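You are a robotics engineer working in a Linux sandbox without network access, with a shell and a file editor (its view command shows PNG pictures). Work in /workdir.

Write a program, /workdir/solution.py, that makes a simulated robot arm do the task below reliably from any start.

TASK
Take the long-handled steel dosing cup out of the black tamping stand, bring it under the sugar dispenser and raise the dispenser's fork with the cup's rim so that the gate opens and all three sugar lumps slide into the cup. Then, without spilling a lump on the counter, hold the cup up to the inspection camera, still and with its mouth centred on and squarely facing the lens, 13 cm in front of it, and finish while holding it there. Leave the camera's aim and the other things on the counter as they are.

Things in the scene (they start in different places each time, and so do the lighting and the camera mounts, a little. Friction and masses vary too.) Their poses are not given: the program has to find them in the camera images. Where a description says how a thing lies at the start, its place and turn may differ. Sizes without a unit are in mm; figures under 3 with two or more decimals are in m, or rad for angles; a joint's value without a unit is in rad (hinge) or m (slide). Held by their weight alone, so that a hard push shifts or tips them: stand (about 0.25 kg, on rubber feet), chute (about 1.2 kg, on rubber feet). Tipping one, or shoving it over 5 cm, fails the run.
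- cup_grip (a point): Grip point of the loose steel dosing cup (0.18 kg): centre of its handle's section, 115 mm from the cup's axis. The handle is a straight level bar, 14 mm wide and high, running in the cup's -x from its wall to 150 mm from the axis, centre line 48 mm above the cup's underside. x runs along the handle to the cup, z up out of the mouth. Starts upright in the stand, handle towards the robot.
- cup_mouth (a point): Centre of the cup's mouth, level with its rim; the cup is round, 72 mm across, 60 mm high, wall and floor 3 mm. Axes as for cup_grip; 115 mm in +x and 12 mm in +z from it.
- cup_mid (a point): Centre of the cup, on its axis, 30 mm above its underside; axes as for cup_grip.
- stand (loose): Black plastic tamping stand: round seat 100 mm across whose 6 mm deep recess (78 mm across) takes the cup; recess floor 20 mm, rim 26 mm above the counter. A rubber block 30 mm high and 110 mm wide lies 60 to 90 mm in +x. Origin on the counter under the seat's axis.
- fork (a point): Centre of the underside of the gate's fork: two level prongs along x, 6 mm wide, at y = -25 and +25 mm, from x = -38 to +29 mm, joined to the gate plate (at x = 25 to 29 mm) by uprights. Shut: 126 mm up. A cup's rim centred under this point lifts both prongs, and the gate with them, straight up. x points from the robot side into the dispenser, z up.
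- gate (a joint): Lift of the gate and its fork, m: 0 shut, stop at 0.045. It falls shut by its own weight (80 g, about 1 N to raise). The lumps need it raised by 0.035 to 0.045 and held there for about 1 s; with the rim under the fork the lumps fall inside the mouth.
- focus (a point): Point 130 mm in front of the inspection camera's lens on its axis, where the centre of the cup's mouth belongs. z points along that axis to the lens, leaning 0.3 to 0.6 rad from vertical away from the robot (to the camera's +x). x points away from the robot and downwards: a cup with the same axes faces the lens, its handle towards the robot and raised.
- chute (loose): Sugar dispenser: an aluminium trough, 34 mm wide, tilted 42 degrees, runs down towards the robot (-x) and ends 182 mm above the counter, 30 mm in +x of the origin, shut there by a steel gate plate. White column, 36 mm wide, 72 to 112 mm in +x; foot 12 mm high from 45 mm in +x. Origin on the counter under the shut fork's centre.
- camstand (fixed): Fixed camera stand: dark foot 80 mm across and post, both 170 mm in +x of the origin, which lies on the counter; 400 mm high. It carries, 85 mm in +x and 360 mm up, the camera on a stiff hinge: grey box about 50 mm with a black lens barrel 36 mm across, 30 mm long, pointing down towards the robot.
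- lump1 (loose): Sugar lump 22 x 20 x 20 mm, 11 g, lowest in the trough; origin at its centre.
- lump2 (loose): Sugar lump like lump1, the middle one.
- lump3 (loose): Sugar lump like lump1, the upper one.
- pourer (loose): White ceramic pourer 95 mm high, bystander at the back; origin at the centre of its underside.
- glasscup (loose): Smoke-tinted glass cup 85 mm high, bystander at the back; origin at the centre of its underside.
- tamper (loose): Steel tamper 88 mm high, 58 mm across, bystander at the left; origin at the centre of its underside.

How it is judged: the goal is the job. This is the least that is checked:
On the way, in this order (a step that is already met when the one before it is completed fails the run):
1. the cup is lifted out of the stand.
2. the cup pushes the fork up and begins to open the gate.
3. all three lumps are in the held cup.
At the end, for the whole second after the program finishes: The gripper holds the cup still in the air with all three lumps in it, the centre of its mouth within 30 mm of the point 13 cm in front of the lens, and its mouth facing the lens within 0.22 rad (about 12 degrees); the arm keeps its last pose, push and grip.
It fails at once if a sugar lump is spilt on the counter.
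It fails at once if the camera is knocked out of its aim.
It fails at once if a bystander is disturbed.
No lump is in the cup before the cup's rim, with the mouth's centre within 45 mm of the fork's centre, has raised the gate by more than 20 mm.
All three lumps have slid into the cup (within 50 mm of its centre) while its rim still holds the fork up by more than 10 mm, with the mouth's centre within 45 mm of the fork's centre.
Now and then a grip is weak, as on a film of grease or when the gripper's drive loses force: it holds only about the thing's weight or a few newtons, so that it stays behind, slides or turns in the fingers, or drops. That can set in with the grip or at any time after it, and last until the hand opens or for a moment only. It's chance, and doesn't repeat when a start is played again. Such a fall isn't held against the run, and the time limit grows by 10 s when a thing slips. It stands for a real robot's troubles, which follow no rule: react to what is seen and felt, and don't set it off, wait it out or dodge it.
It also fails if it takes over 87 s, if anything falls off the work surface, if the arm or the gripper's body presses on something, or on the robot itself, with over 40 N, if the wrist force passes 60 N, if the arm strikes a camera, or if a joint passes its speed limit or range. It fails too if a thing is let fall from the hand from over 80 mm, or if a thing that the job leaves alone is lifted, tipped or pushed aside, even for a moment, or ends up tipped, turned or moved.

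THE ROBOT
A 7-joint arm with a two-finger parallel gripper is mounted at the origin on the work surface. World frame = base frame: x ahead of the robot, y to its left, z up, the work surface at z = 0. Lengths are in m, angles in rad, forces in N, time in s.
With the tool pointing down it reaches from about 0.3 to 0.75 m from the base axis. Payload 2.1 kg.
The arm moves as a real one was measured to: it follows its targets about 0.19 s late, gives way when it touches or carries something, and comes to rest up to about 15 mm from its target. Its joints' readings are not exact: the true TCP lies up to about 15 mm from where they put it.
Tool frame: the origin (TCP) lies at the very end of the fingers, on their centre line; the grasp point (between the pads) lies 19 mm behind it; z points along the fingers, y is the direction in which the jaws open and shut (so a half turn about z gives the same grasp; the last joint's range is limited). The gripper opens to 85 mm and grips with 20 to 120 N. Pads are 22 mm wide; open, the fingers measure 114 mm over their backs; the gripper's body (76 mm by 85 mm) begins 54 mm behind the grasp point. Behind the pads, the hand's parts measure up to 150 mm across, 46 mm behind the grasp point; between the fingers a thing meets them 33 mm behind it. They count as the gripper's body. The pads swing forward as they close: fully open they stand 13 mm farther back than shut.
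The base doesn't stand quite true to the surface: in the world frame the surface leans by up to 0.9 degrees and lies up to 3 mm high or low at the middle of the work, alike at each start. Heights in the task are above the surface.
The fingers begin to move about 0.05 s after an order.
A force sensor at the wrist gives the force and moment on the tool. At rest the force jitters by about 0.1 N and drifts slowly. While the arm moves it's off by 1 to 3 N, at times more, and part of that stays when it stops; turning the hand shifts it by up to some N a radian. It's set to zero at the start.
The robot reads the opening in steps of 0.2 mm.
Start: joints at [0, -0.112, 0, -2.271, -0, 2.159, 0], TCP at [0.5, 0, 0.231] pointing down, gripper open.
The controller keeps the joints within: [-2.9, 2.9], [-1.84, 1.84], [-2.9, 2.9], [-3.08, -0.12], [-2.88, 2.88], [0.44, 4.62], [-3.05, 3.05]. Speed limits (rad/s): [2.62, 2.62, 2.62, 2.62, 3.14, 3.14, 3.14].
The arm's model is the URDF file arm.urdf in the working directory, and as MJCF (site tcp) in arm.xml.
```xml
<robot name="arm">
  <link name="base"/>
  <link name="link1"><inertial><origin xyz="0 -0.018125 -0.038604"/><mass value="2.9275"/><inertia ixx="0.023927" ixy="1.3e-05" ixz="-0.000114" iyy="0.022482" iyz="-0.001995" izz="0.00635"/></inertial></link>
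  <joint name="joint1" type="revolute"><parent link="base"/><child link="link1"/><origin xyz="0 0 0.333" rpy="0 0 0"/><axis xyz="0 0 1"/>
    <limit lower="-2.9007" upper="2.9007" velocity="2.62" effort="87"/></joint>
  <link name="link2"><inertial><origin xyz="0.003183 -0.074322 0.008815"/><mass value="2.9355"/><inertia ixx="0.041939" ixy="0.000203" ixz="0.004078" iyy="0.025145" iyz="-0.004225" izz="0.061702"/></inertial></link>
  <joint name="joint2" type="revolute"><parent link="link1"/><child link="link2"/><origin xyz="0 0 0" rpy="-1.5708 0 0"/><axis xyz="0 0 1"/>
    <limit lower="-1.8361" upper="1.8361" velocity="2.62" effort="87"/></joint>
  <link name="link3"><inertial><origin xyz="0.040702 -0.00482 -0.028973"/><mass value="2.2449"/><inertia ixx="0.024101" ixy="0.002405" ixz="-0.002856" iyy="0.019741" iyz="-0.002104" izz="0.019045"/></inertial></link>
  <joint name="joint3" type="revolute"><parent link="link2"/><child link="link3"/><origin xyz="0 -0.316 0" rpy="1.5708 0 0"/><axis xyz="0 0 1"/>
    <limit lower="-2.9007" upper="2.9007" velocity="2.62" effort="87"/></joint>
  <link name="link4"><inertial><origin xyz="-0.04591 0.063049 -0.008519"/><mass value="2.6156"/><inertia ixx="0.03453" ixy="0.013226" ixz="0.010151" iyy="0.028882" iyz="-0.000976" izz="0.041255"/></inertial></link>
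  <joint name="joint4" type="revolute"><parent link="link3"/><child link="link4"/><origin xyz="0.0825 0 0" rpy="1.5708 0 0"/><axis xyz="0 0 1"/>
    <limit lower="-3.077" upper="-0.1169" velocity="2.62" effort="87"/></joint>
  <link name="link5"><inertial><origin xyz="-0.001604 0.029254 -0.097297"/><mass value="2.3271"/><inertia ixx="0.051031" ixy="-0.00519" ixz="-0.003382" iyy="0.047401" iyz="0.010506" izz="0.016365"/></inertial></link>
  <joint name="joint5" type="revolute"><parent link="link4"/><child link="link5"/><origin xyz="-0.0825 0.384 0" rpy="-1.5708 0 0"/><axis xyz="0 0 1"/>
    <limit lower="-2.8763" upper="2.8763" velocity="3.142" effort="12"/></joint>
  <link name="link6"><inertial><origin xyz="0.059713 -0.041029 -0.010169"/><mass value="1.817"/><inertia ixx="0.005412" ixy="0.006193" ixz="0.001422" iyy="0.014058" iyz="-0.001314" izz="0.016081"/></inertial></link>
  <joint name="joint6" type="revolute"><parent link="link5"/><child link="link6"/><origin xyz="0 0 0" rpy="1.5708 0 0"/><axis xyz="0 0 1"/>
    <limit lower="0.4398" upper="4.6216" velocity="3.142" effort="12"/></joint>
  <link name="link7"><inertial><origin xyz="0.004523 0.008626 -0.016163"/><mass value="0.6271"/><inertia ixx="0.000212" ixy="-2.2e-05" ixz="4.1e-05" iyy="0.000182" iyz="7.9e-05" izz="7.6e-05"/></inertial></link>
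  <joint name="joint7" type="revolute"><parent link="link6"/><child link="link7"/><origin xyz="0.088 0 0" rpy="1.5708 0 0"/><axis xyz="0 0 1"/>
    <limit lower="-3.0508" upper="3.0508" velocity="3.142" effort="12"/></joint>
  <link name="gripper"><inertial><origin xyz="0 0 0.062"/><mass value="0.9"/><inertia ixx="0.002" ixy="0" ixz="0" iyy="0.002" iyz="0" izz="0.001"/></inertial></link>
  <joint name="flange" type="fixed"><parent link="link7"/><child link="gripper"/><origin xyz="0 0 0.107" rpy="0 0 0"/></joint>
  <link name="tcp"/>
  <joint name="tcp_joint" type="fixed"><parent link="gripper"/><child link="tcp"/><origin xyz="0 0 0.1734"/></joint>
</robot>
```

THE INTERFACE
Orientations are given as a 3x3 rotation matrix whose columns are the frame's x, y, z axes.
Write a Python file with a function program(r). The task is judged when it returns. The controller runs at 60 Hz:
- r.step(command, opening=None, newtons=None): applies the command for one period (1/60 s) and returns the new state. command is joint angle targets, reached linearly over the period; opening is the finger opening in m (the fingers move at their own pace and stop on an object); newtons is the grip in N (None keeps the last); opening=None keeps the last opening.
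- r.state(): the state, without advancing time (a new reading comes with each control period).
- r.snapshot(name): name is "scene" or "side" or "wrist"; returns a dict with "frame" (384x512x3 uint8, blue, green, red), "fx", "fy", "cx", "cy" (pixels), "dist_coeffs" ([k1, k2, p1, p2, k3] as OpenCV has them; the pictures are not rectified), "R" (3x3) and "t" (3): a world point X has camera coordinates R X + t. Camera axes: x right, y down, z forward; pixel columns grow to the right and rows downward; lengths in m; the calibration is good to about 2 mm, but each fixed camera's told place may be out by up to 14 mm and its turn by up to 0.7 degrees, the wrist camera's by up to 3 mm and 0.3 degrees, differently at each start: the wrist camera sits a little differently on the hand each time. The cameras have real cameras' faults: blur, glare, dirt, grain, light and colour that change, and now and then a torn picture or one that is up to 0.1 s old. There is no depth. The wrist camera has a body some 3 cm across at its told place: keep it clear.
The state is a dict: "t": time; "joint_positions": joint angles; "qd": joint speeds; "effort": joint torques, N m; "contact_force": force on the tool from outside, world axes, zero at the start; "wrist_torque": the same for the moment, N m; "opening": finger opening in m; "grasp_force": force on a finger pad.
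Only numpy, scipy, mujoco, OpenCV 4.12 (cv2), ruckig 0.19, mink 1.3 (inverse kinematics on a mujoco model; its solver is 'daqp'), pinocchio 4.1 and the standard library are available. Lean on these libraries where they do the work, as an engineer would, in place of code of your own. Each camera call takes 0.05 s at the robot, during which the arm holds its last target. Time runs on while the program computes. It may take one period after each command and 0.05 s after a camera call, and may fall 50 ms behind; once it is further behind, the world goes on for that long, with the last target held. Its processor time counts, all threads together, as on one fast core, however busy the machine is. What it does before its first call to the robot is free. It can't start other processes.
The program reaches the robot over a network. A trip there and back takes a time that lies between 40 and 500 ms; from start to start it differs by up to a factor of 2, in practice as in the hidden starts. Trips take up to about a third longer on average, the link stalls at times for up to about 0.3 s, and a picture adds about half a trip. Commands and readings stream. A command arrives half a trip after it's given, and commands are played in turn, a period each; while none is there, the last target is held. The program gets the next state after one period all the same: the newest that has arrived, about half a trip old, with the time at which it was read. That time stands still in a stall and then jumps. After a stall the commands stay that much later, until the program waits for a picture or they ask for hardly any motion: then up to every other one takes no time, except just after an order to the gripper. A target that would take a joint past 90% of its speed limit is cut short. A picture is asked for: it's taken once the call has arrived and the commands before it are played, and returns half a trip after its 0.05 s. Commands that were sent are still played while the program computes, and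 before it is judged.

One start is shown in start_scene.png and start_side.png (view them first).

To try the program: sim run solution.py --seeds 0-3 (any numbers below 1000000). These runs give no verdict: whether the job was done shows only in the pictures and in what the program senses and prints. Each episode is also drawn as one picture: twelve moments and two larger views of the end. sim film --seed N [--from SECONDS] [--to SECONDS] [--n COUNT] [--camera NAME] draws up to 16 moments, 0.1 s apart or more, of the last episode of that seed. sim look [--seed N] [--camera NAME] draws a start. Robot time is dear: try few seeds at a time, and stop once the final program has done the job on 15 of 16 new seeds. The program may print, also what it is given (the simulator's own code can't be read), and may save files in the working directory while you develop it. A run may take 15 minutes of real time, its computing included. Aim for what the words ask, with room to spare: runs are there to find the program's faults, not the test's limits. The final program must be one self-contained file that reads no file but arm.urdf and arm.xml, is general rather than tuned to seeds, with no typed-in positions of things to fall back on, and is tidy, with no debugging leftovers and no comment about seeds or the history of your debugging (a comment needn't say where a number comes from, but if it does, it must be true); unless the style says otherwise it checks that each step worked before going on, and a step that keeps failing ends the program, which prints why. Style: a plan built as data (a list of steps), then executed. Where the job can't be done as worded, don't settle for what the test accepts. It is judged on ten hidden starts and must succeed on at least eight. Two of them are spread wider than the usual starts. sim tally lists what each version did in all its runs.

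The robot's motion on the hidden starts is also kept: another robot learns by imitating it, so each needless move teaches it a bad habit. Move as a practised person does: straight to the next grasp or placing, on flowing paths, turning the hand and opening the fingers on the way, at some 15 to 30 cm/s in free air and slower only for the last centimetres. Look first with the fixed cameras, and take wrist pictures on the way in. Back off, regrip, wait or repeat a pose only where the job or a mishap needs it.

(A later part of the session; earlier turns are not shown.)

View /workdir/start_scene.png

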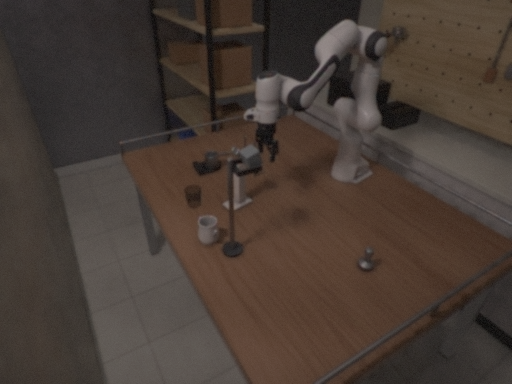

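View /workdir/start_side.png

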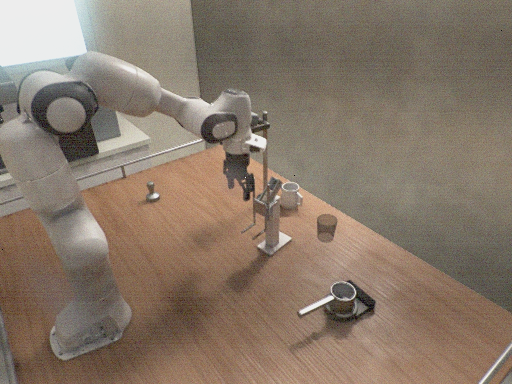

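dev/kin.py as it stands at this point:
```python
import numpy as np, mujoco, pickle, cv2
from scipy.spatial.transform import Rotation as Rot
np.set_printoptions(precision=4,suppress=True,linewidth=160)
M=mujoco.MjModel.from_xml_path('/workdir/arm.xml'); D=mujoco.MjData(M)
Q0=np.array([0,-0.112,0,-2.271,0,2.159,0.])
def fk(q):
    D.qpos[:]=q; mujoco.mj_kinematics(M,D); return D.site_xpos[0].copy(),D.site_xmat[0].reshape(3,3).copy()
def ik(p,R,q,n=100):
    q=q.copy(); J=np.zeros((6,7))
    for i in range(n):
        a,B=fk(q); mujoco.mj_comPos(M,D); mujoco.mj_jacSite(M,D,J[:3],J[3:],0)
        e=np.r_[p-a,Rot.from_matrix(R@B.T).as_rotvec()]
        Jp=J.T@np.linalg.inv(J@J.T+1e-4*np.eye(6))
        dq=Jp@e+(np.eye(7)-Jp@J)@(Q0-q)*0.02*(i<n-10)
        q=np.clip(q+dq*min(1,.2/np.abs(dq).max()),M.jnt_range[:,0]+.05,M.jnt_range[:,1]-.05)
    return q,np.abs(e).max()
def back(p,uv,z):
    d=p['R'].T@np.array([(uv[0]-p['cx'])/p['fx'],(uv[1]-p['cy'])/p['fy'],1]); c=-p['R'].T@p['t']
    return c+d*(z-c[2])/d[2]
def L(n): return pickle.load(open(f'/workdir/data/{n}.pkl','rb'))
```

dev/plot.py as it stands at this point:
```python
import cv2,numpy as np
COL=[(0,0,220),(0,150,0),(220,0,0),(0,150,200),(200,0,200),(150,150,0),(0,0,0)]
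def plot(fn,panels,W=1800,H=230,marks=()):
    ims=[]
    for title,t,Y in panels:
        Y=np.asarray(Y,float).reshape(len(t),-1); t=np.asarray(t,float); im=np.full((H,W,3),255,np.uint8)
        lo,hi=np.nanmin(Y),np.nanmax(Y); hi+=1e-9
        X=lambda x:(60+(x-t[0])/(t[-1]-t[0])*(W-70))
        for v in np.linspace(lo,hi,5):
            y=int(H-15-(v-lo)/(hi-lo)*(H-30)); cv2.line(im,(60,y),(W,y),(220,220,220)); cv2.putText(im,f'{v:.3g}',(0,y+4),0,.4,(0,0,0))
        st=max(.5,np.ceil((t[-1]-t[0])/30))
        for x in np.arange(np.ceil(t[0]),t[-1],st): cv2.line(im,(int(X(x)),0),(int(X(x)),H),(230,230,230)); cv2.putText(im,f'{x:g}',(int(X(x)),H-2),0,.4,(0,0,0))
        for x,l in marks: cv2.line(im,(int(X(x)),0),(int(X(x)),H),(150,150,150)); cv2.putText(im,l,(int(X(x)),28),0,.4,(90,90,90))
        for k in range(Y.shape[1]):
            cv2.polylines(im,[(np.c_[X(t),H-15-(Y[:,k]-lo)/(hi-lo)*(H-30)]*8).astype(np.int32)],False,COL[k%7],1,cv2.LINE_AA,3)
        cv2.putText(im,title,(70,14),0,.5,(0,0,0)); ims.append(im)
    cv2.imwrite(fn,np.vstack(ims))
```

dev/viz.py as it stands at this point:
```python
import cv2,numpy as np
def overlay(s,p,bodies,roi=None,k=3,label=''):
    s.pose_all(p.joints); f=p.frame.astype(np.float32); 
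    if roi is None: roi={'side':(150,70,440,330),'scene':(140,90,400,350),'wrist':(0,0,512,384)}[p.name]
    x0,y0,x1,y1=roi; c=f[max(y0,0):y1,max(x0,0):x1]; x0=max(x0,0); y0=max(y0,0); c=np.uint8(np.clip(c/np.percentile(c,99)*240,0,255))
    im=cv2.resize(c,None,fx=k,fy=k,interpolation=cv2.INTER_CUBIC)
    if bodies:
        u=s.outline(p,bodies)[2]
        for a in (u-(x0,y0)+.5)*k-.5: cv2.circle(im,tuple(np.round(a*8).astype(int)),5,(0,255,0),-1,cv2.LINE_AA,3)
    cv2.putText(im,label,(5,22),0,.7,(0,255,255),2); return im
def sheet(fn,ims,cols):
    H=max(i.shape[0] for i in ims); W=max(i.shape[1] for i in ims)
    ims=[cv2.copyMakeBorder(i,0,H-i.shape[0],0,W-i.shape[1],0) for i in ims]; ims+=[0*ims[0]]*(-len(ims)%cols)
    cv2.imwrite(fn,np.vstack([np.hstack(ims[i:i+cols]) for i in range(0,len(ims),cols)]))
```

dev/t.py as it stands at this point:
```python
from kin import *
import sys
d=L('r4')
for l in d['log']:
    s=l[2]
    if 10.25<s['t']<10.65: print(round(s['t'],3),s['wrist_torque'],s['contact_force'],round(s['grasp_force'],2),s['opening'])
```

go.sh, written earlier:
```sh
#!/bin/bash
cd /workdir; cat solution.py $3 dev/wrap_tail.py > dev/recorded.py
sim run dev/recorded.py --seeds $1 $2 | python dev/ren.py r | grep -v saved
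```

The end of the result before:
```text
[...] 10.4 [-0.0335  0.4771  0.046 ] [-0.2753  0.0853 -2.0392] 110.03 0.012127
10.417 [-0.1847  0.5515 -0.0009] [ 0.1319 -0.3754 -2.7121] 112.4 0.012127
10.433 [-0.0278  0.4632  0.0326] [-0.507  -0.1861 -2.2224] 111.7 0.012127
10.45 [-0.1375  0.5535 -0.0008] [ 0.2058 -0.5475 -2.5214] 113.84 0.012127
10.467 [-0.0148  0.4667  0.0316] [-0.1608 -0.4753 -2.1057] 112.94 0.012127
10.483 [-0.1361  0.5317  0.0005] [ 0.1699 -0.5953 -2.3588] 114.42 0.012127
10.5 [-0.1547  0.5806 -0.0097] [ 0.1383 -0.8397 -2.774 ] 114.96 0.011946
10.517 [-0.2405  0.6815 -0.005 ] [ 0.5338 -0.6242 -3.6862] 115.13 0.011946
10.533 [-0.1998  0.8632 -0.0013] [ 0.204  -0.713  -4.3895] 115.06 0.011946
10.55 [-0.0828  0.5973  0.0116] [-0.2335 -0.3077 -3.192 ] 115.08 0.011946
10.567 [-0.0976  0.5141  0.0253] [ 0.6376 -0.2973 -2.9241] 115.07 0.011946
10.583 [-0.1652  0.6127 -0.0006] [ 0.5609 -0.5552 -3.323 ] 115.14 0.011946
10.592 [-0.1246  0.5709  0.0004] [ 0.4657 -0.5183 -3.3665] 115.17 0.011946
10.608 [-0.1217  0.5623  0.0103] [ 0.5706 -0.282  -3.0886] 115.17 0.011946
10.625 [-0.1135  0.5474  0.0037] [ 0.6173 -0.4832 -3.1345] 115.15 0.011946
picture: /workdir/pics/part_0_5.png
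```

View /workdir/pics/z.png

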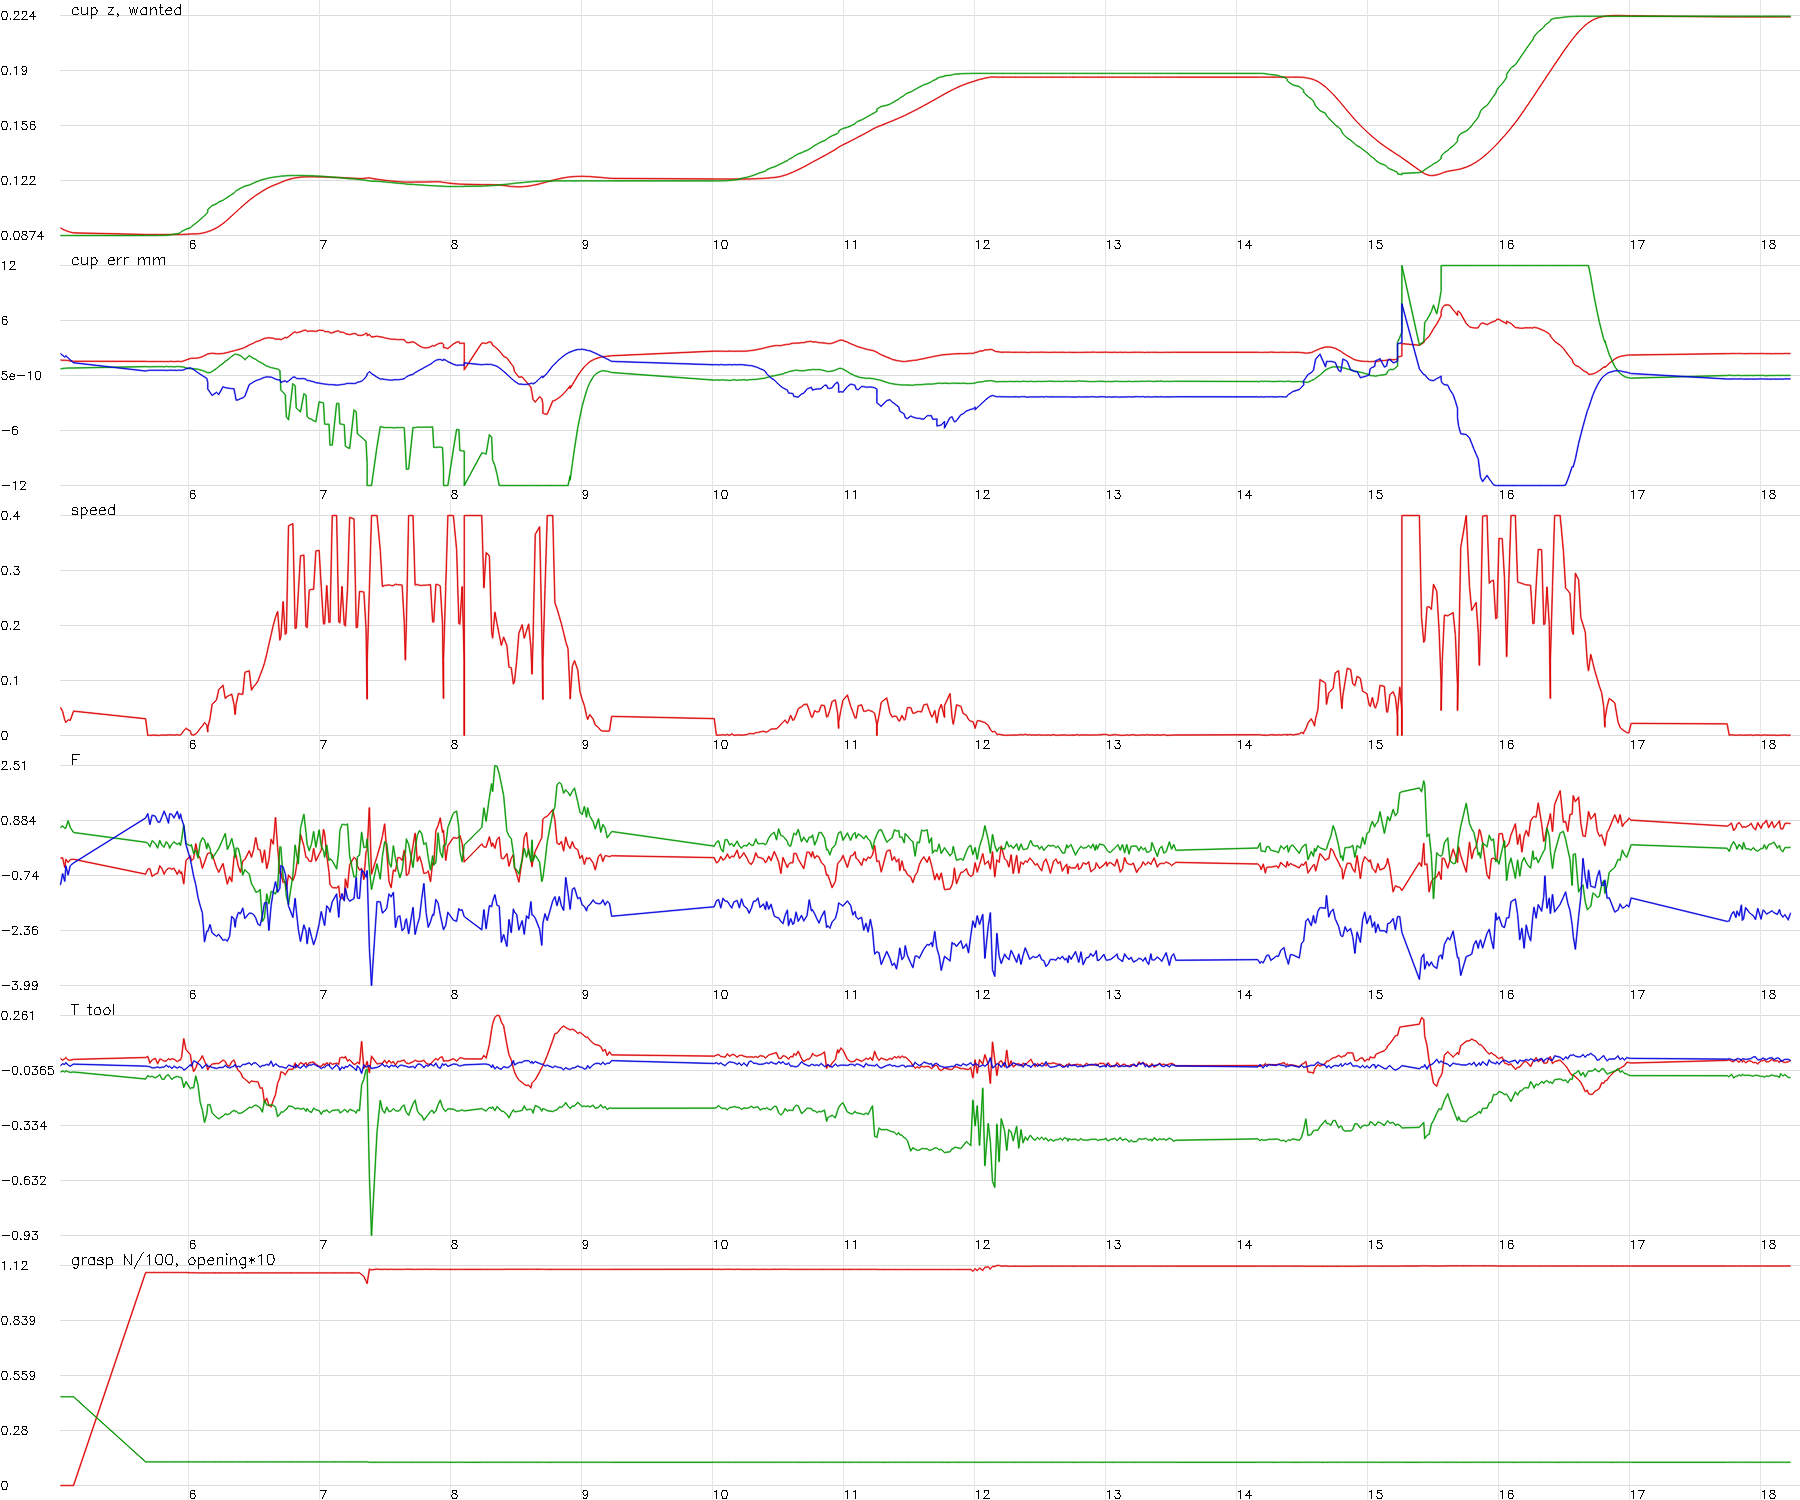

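```bash
cd /workdir; sim film --seed 5 --from 11.5 --to 12.6 --n 12 --camera side; python -c "
import cv2,glob,os
f=max(glob.glob('pics/part_*'),key=os.path.getmtime); print(f,cv2.imread(f).shape)"
```

View /workdir/pics/part_0_5.png

```text
picture: /workdir/pics/part_1_5.png
pics/part_1_5.png (675, 1200, 3)
```

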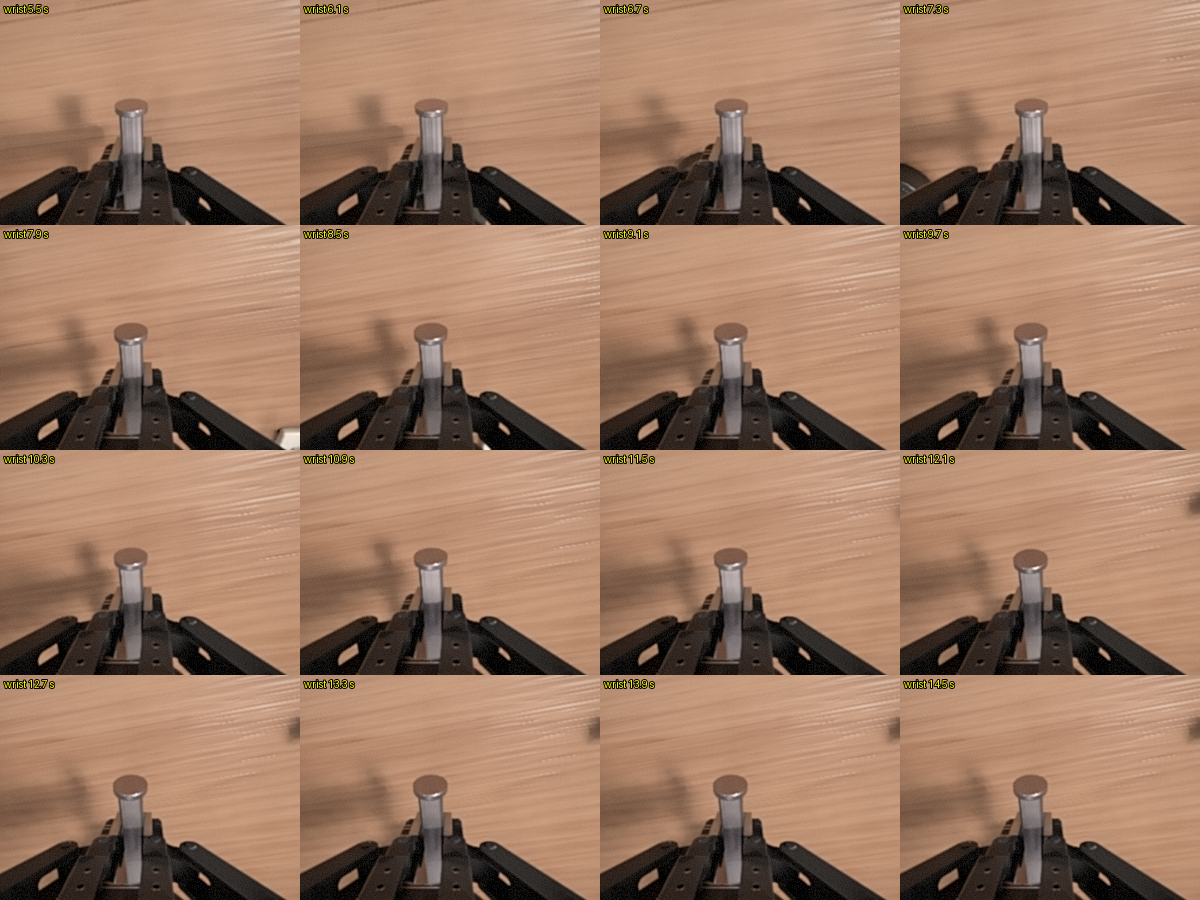

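```bash
cd /workdir; export OMP_NUM_THREADS=1 OPENBLAS_NUM_THREADS=1; cat > dev/x1.py <<'E'

def raise_gate(self):
    self.move(sidle(self.planned(), self.fork_pose(GATE_LIFT+.003), 0.3), 0.012)
    self.arm.hold(1.0)
    self.look(("side","scene","wrist"))
Job.raise_gate=raise_gate
PLAN=PLAN[:4]+[raise_gate]
E
dev/go.sh 4-5 "" dev/x1.py; cat > dev/sig2.py <<'E'
import sys
from kin import *; from plot import plot
P=[]
for seed in sys.argv[1].split(','):
    d=L('r'+seed); log=d['log']; t=np.array([l[2]['t'] for l in log]); g=lambda k:np.array([l[2][k] for l in log])
    Q=g('joint_positions'); R=np.array([fk(q)[1] for q in Q]); z=np.array([fk(q)[0][2] for q in Q])
    T=g('wrist_torque')-np.cross(R@[.0237,.0686,1.2925],[0,0,-1])+np.cross(np.diag([1,-1,-1])@[.0237,.0686,1.2925],[0,0,-1]); Tt=np.einsum('nij,ni->nj',R,T)
    m=g('grasp_force')>1; m[np.argmax(m):]=True; m&=(t>=float(sys.argv[2]))&(t<=float(sys.argv[3])) if len(sys.argv)>2 else True
    P.append((f'{seed}: Ty, Tx, -(z-.06)*4, (grasp-110)/50',t[m],np.c_[Tt[m,1],Tt[m,0],-(z[m]-.06)*4,(g('grasp_force')[m]-110).clip(-25,25)/50].clip(-1,.5)))
plot('pics/z.png',P,H=min(450,1900//len(P)))
E
python dev/sig2.py 4,5
```

View /workdir/pics/z.png

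```text
seed 4: ran (17.61 s, 0.75 s of it while the program computed)
  peaks (forces smoothed over 0.04 s; joint_speed as a share of its limit): {'wrist_N': 2.91, 'joint_speed': 0.39}
  printed:
    end t 16.2417
seed 5: ran (18.51 s, 0.57 s of it while the program computed)
  peaks (forces smoothed over 0.04 s; joint_speed as a share of its limit): {'wrist_N': 2.99, 'joint_speed': 0.26}
  printed:
    end t 17.1583
seed 4 drawn, picture: /workdir/pics/film_21_4.png
seed 5 drawn, picture: /workdir/pics/film_21_5.png
2 run
```

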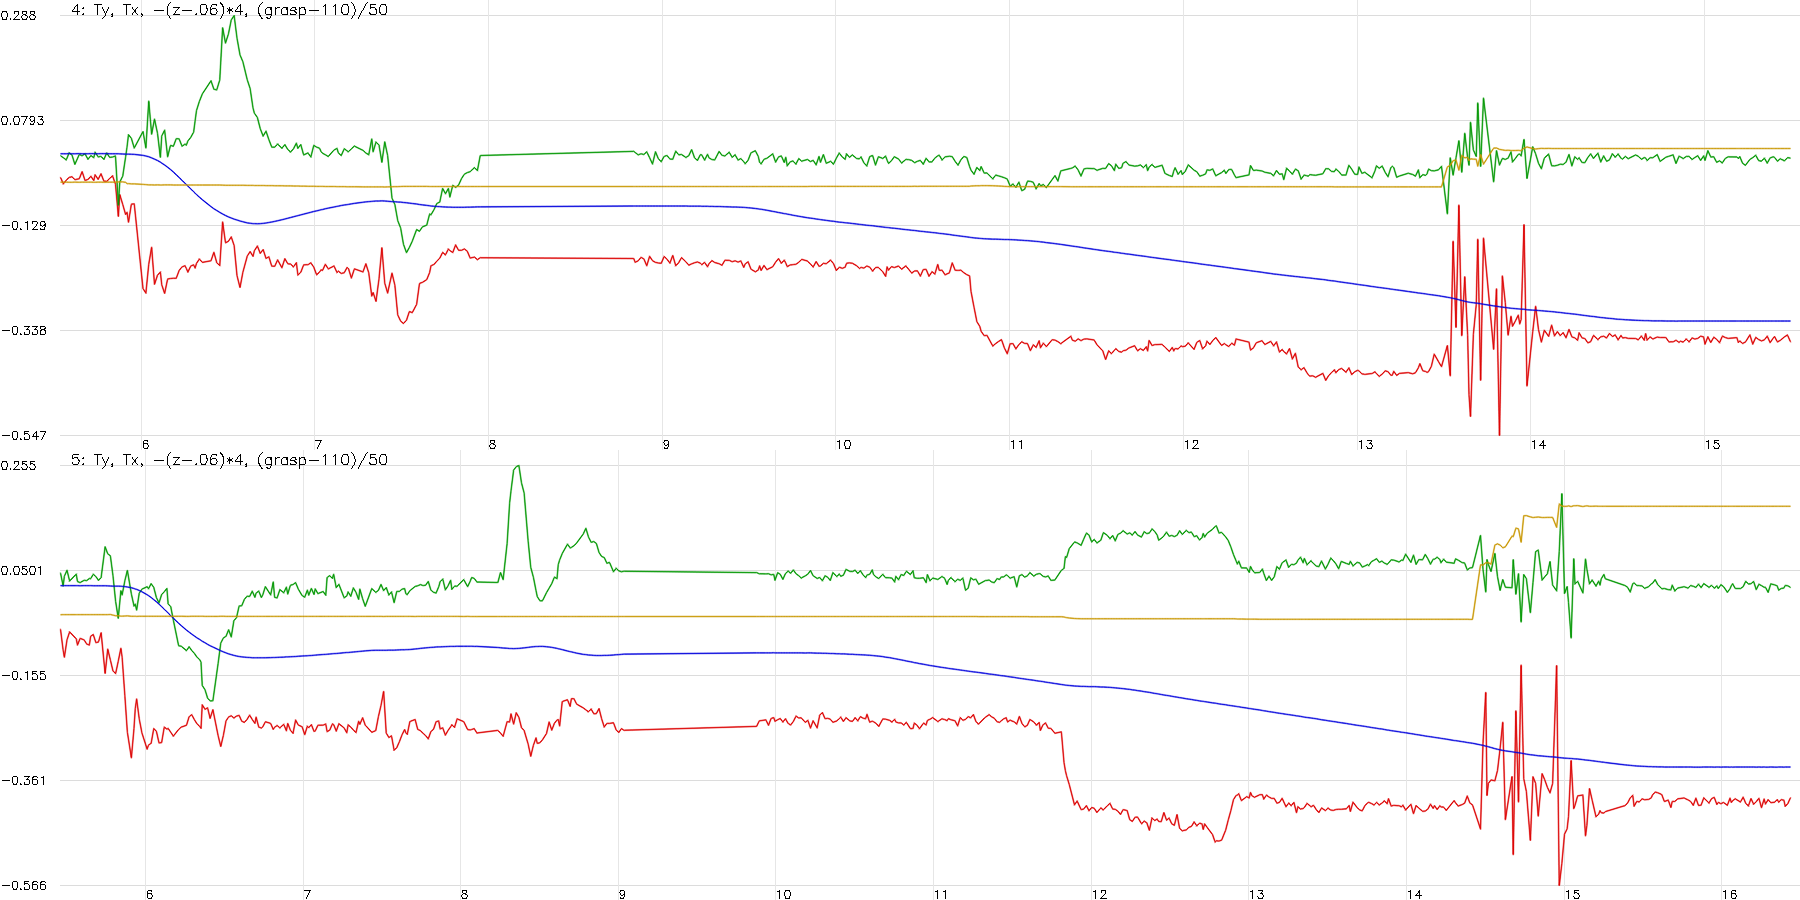

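```bash
cd /workdir; export OMP_NUM_THREADS=1 OPENBLAS_NUM_THREADS=1; mv data/r4.pkl data/rslow4.pkl; mv data/r5.pkl data/rslow5.pkl; cat > dev/x1.py <<'E'

GRIP_FORCE=120
def raise_gate(self):
    self.arm.load = (self.tool() @ (-0.008, 0, -0.03, 1))[:3], CUP_WEIGHT+.9
    self.move(sidle(self.planned(), self.fork_pose(GATE_LIFT+.001), 0.3), np.interp(np.arange(60),[20,35],[.05,.13]))
    self.arm.hold(1.2)
    self.look(("side","scene","wrist"))
Job.raise_gate=raise_gate
PLAN=PLAN[:4]+[raise_gate]
E
dev/go.sh 4-7 "" dev/x1.py | grep -v drawn; python dev/sig2.py 4,5,6,7 8 14; cat > dev/t.py <<'E'
from kin import *; from viz import sheet
ims=[]
for s in ('slow4','slow5',4,5,6,7):
    d=L(f'r{s}'); w=[p for n,p,_ in d['pics'] if n=='wrist'][2:]
    ims+=[cv2.resize(p['frame'][120:240,165:285],None,fx=3,fy=3,interpolation=cv2.INTER_CUBIC) for p in w]
sheet('pics/z2.png',ims,4)
E
python dev/t.py
```

View /workdir/pics/z.png

View /workdir/pics/z2.png

```text
seed 4: ran (13.3 s, 0.6 s of it while the program computed)
  peaks (forces smoothed over 0.04 s; joint_speed as a share of its limit): {'wrist_N': 3.41, 'joint_speed': 0.39}
  printed:
    end t 11.9417
seed 5: ran (14.44 s, 0.61 s of it while the program computed)
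  peaks (forces smoothed over 0.04 s; joint_speed as a share of its limit): {'wrist_N': 3.5, 'joint_speed': 0.26}
  printed:
    end t 13.0917
seed 6: ran (14.04 s, 0.64 s of it while the program computed)
  peaks (forces smoothed over 0.04 s; joint_speed as a share of its limit): {'wrist_N': 4.01, 'joint_speed': 0.24}
  printed:
    end t 12.6833
seed 7: ran (13.22 s, 0.55 s of it while the program computed)
  peaks (forces smoothed over 0.04 s; joint_speed as a share of its limit): {'wrist_N': 3.81, 'joint_speed': 0.39}
  printed:
    end t 11.875
4 run
```

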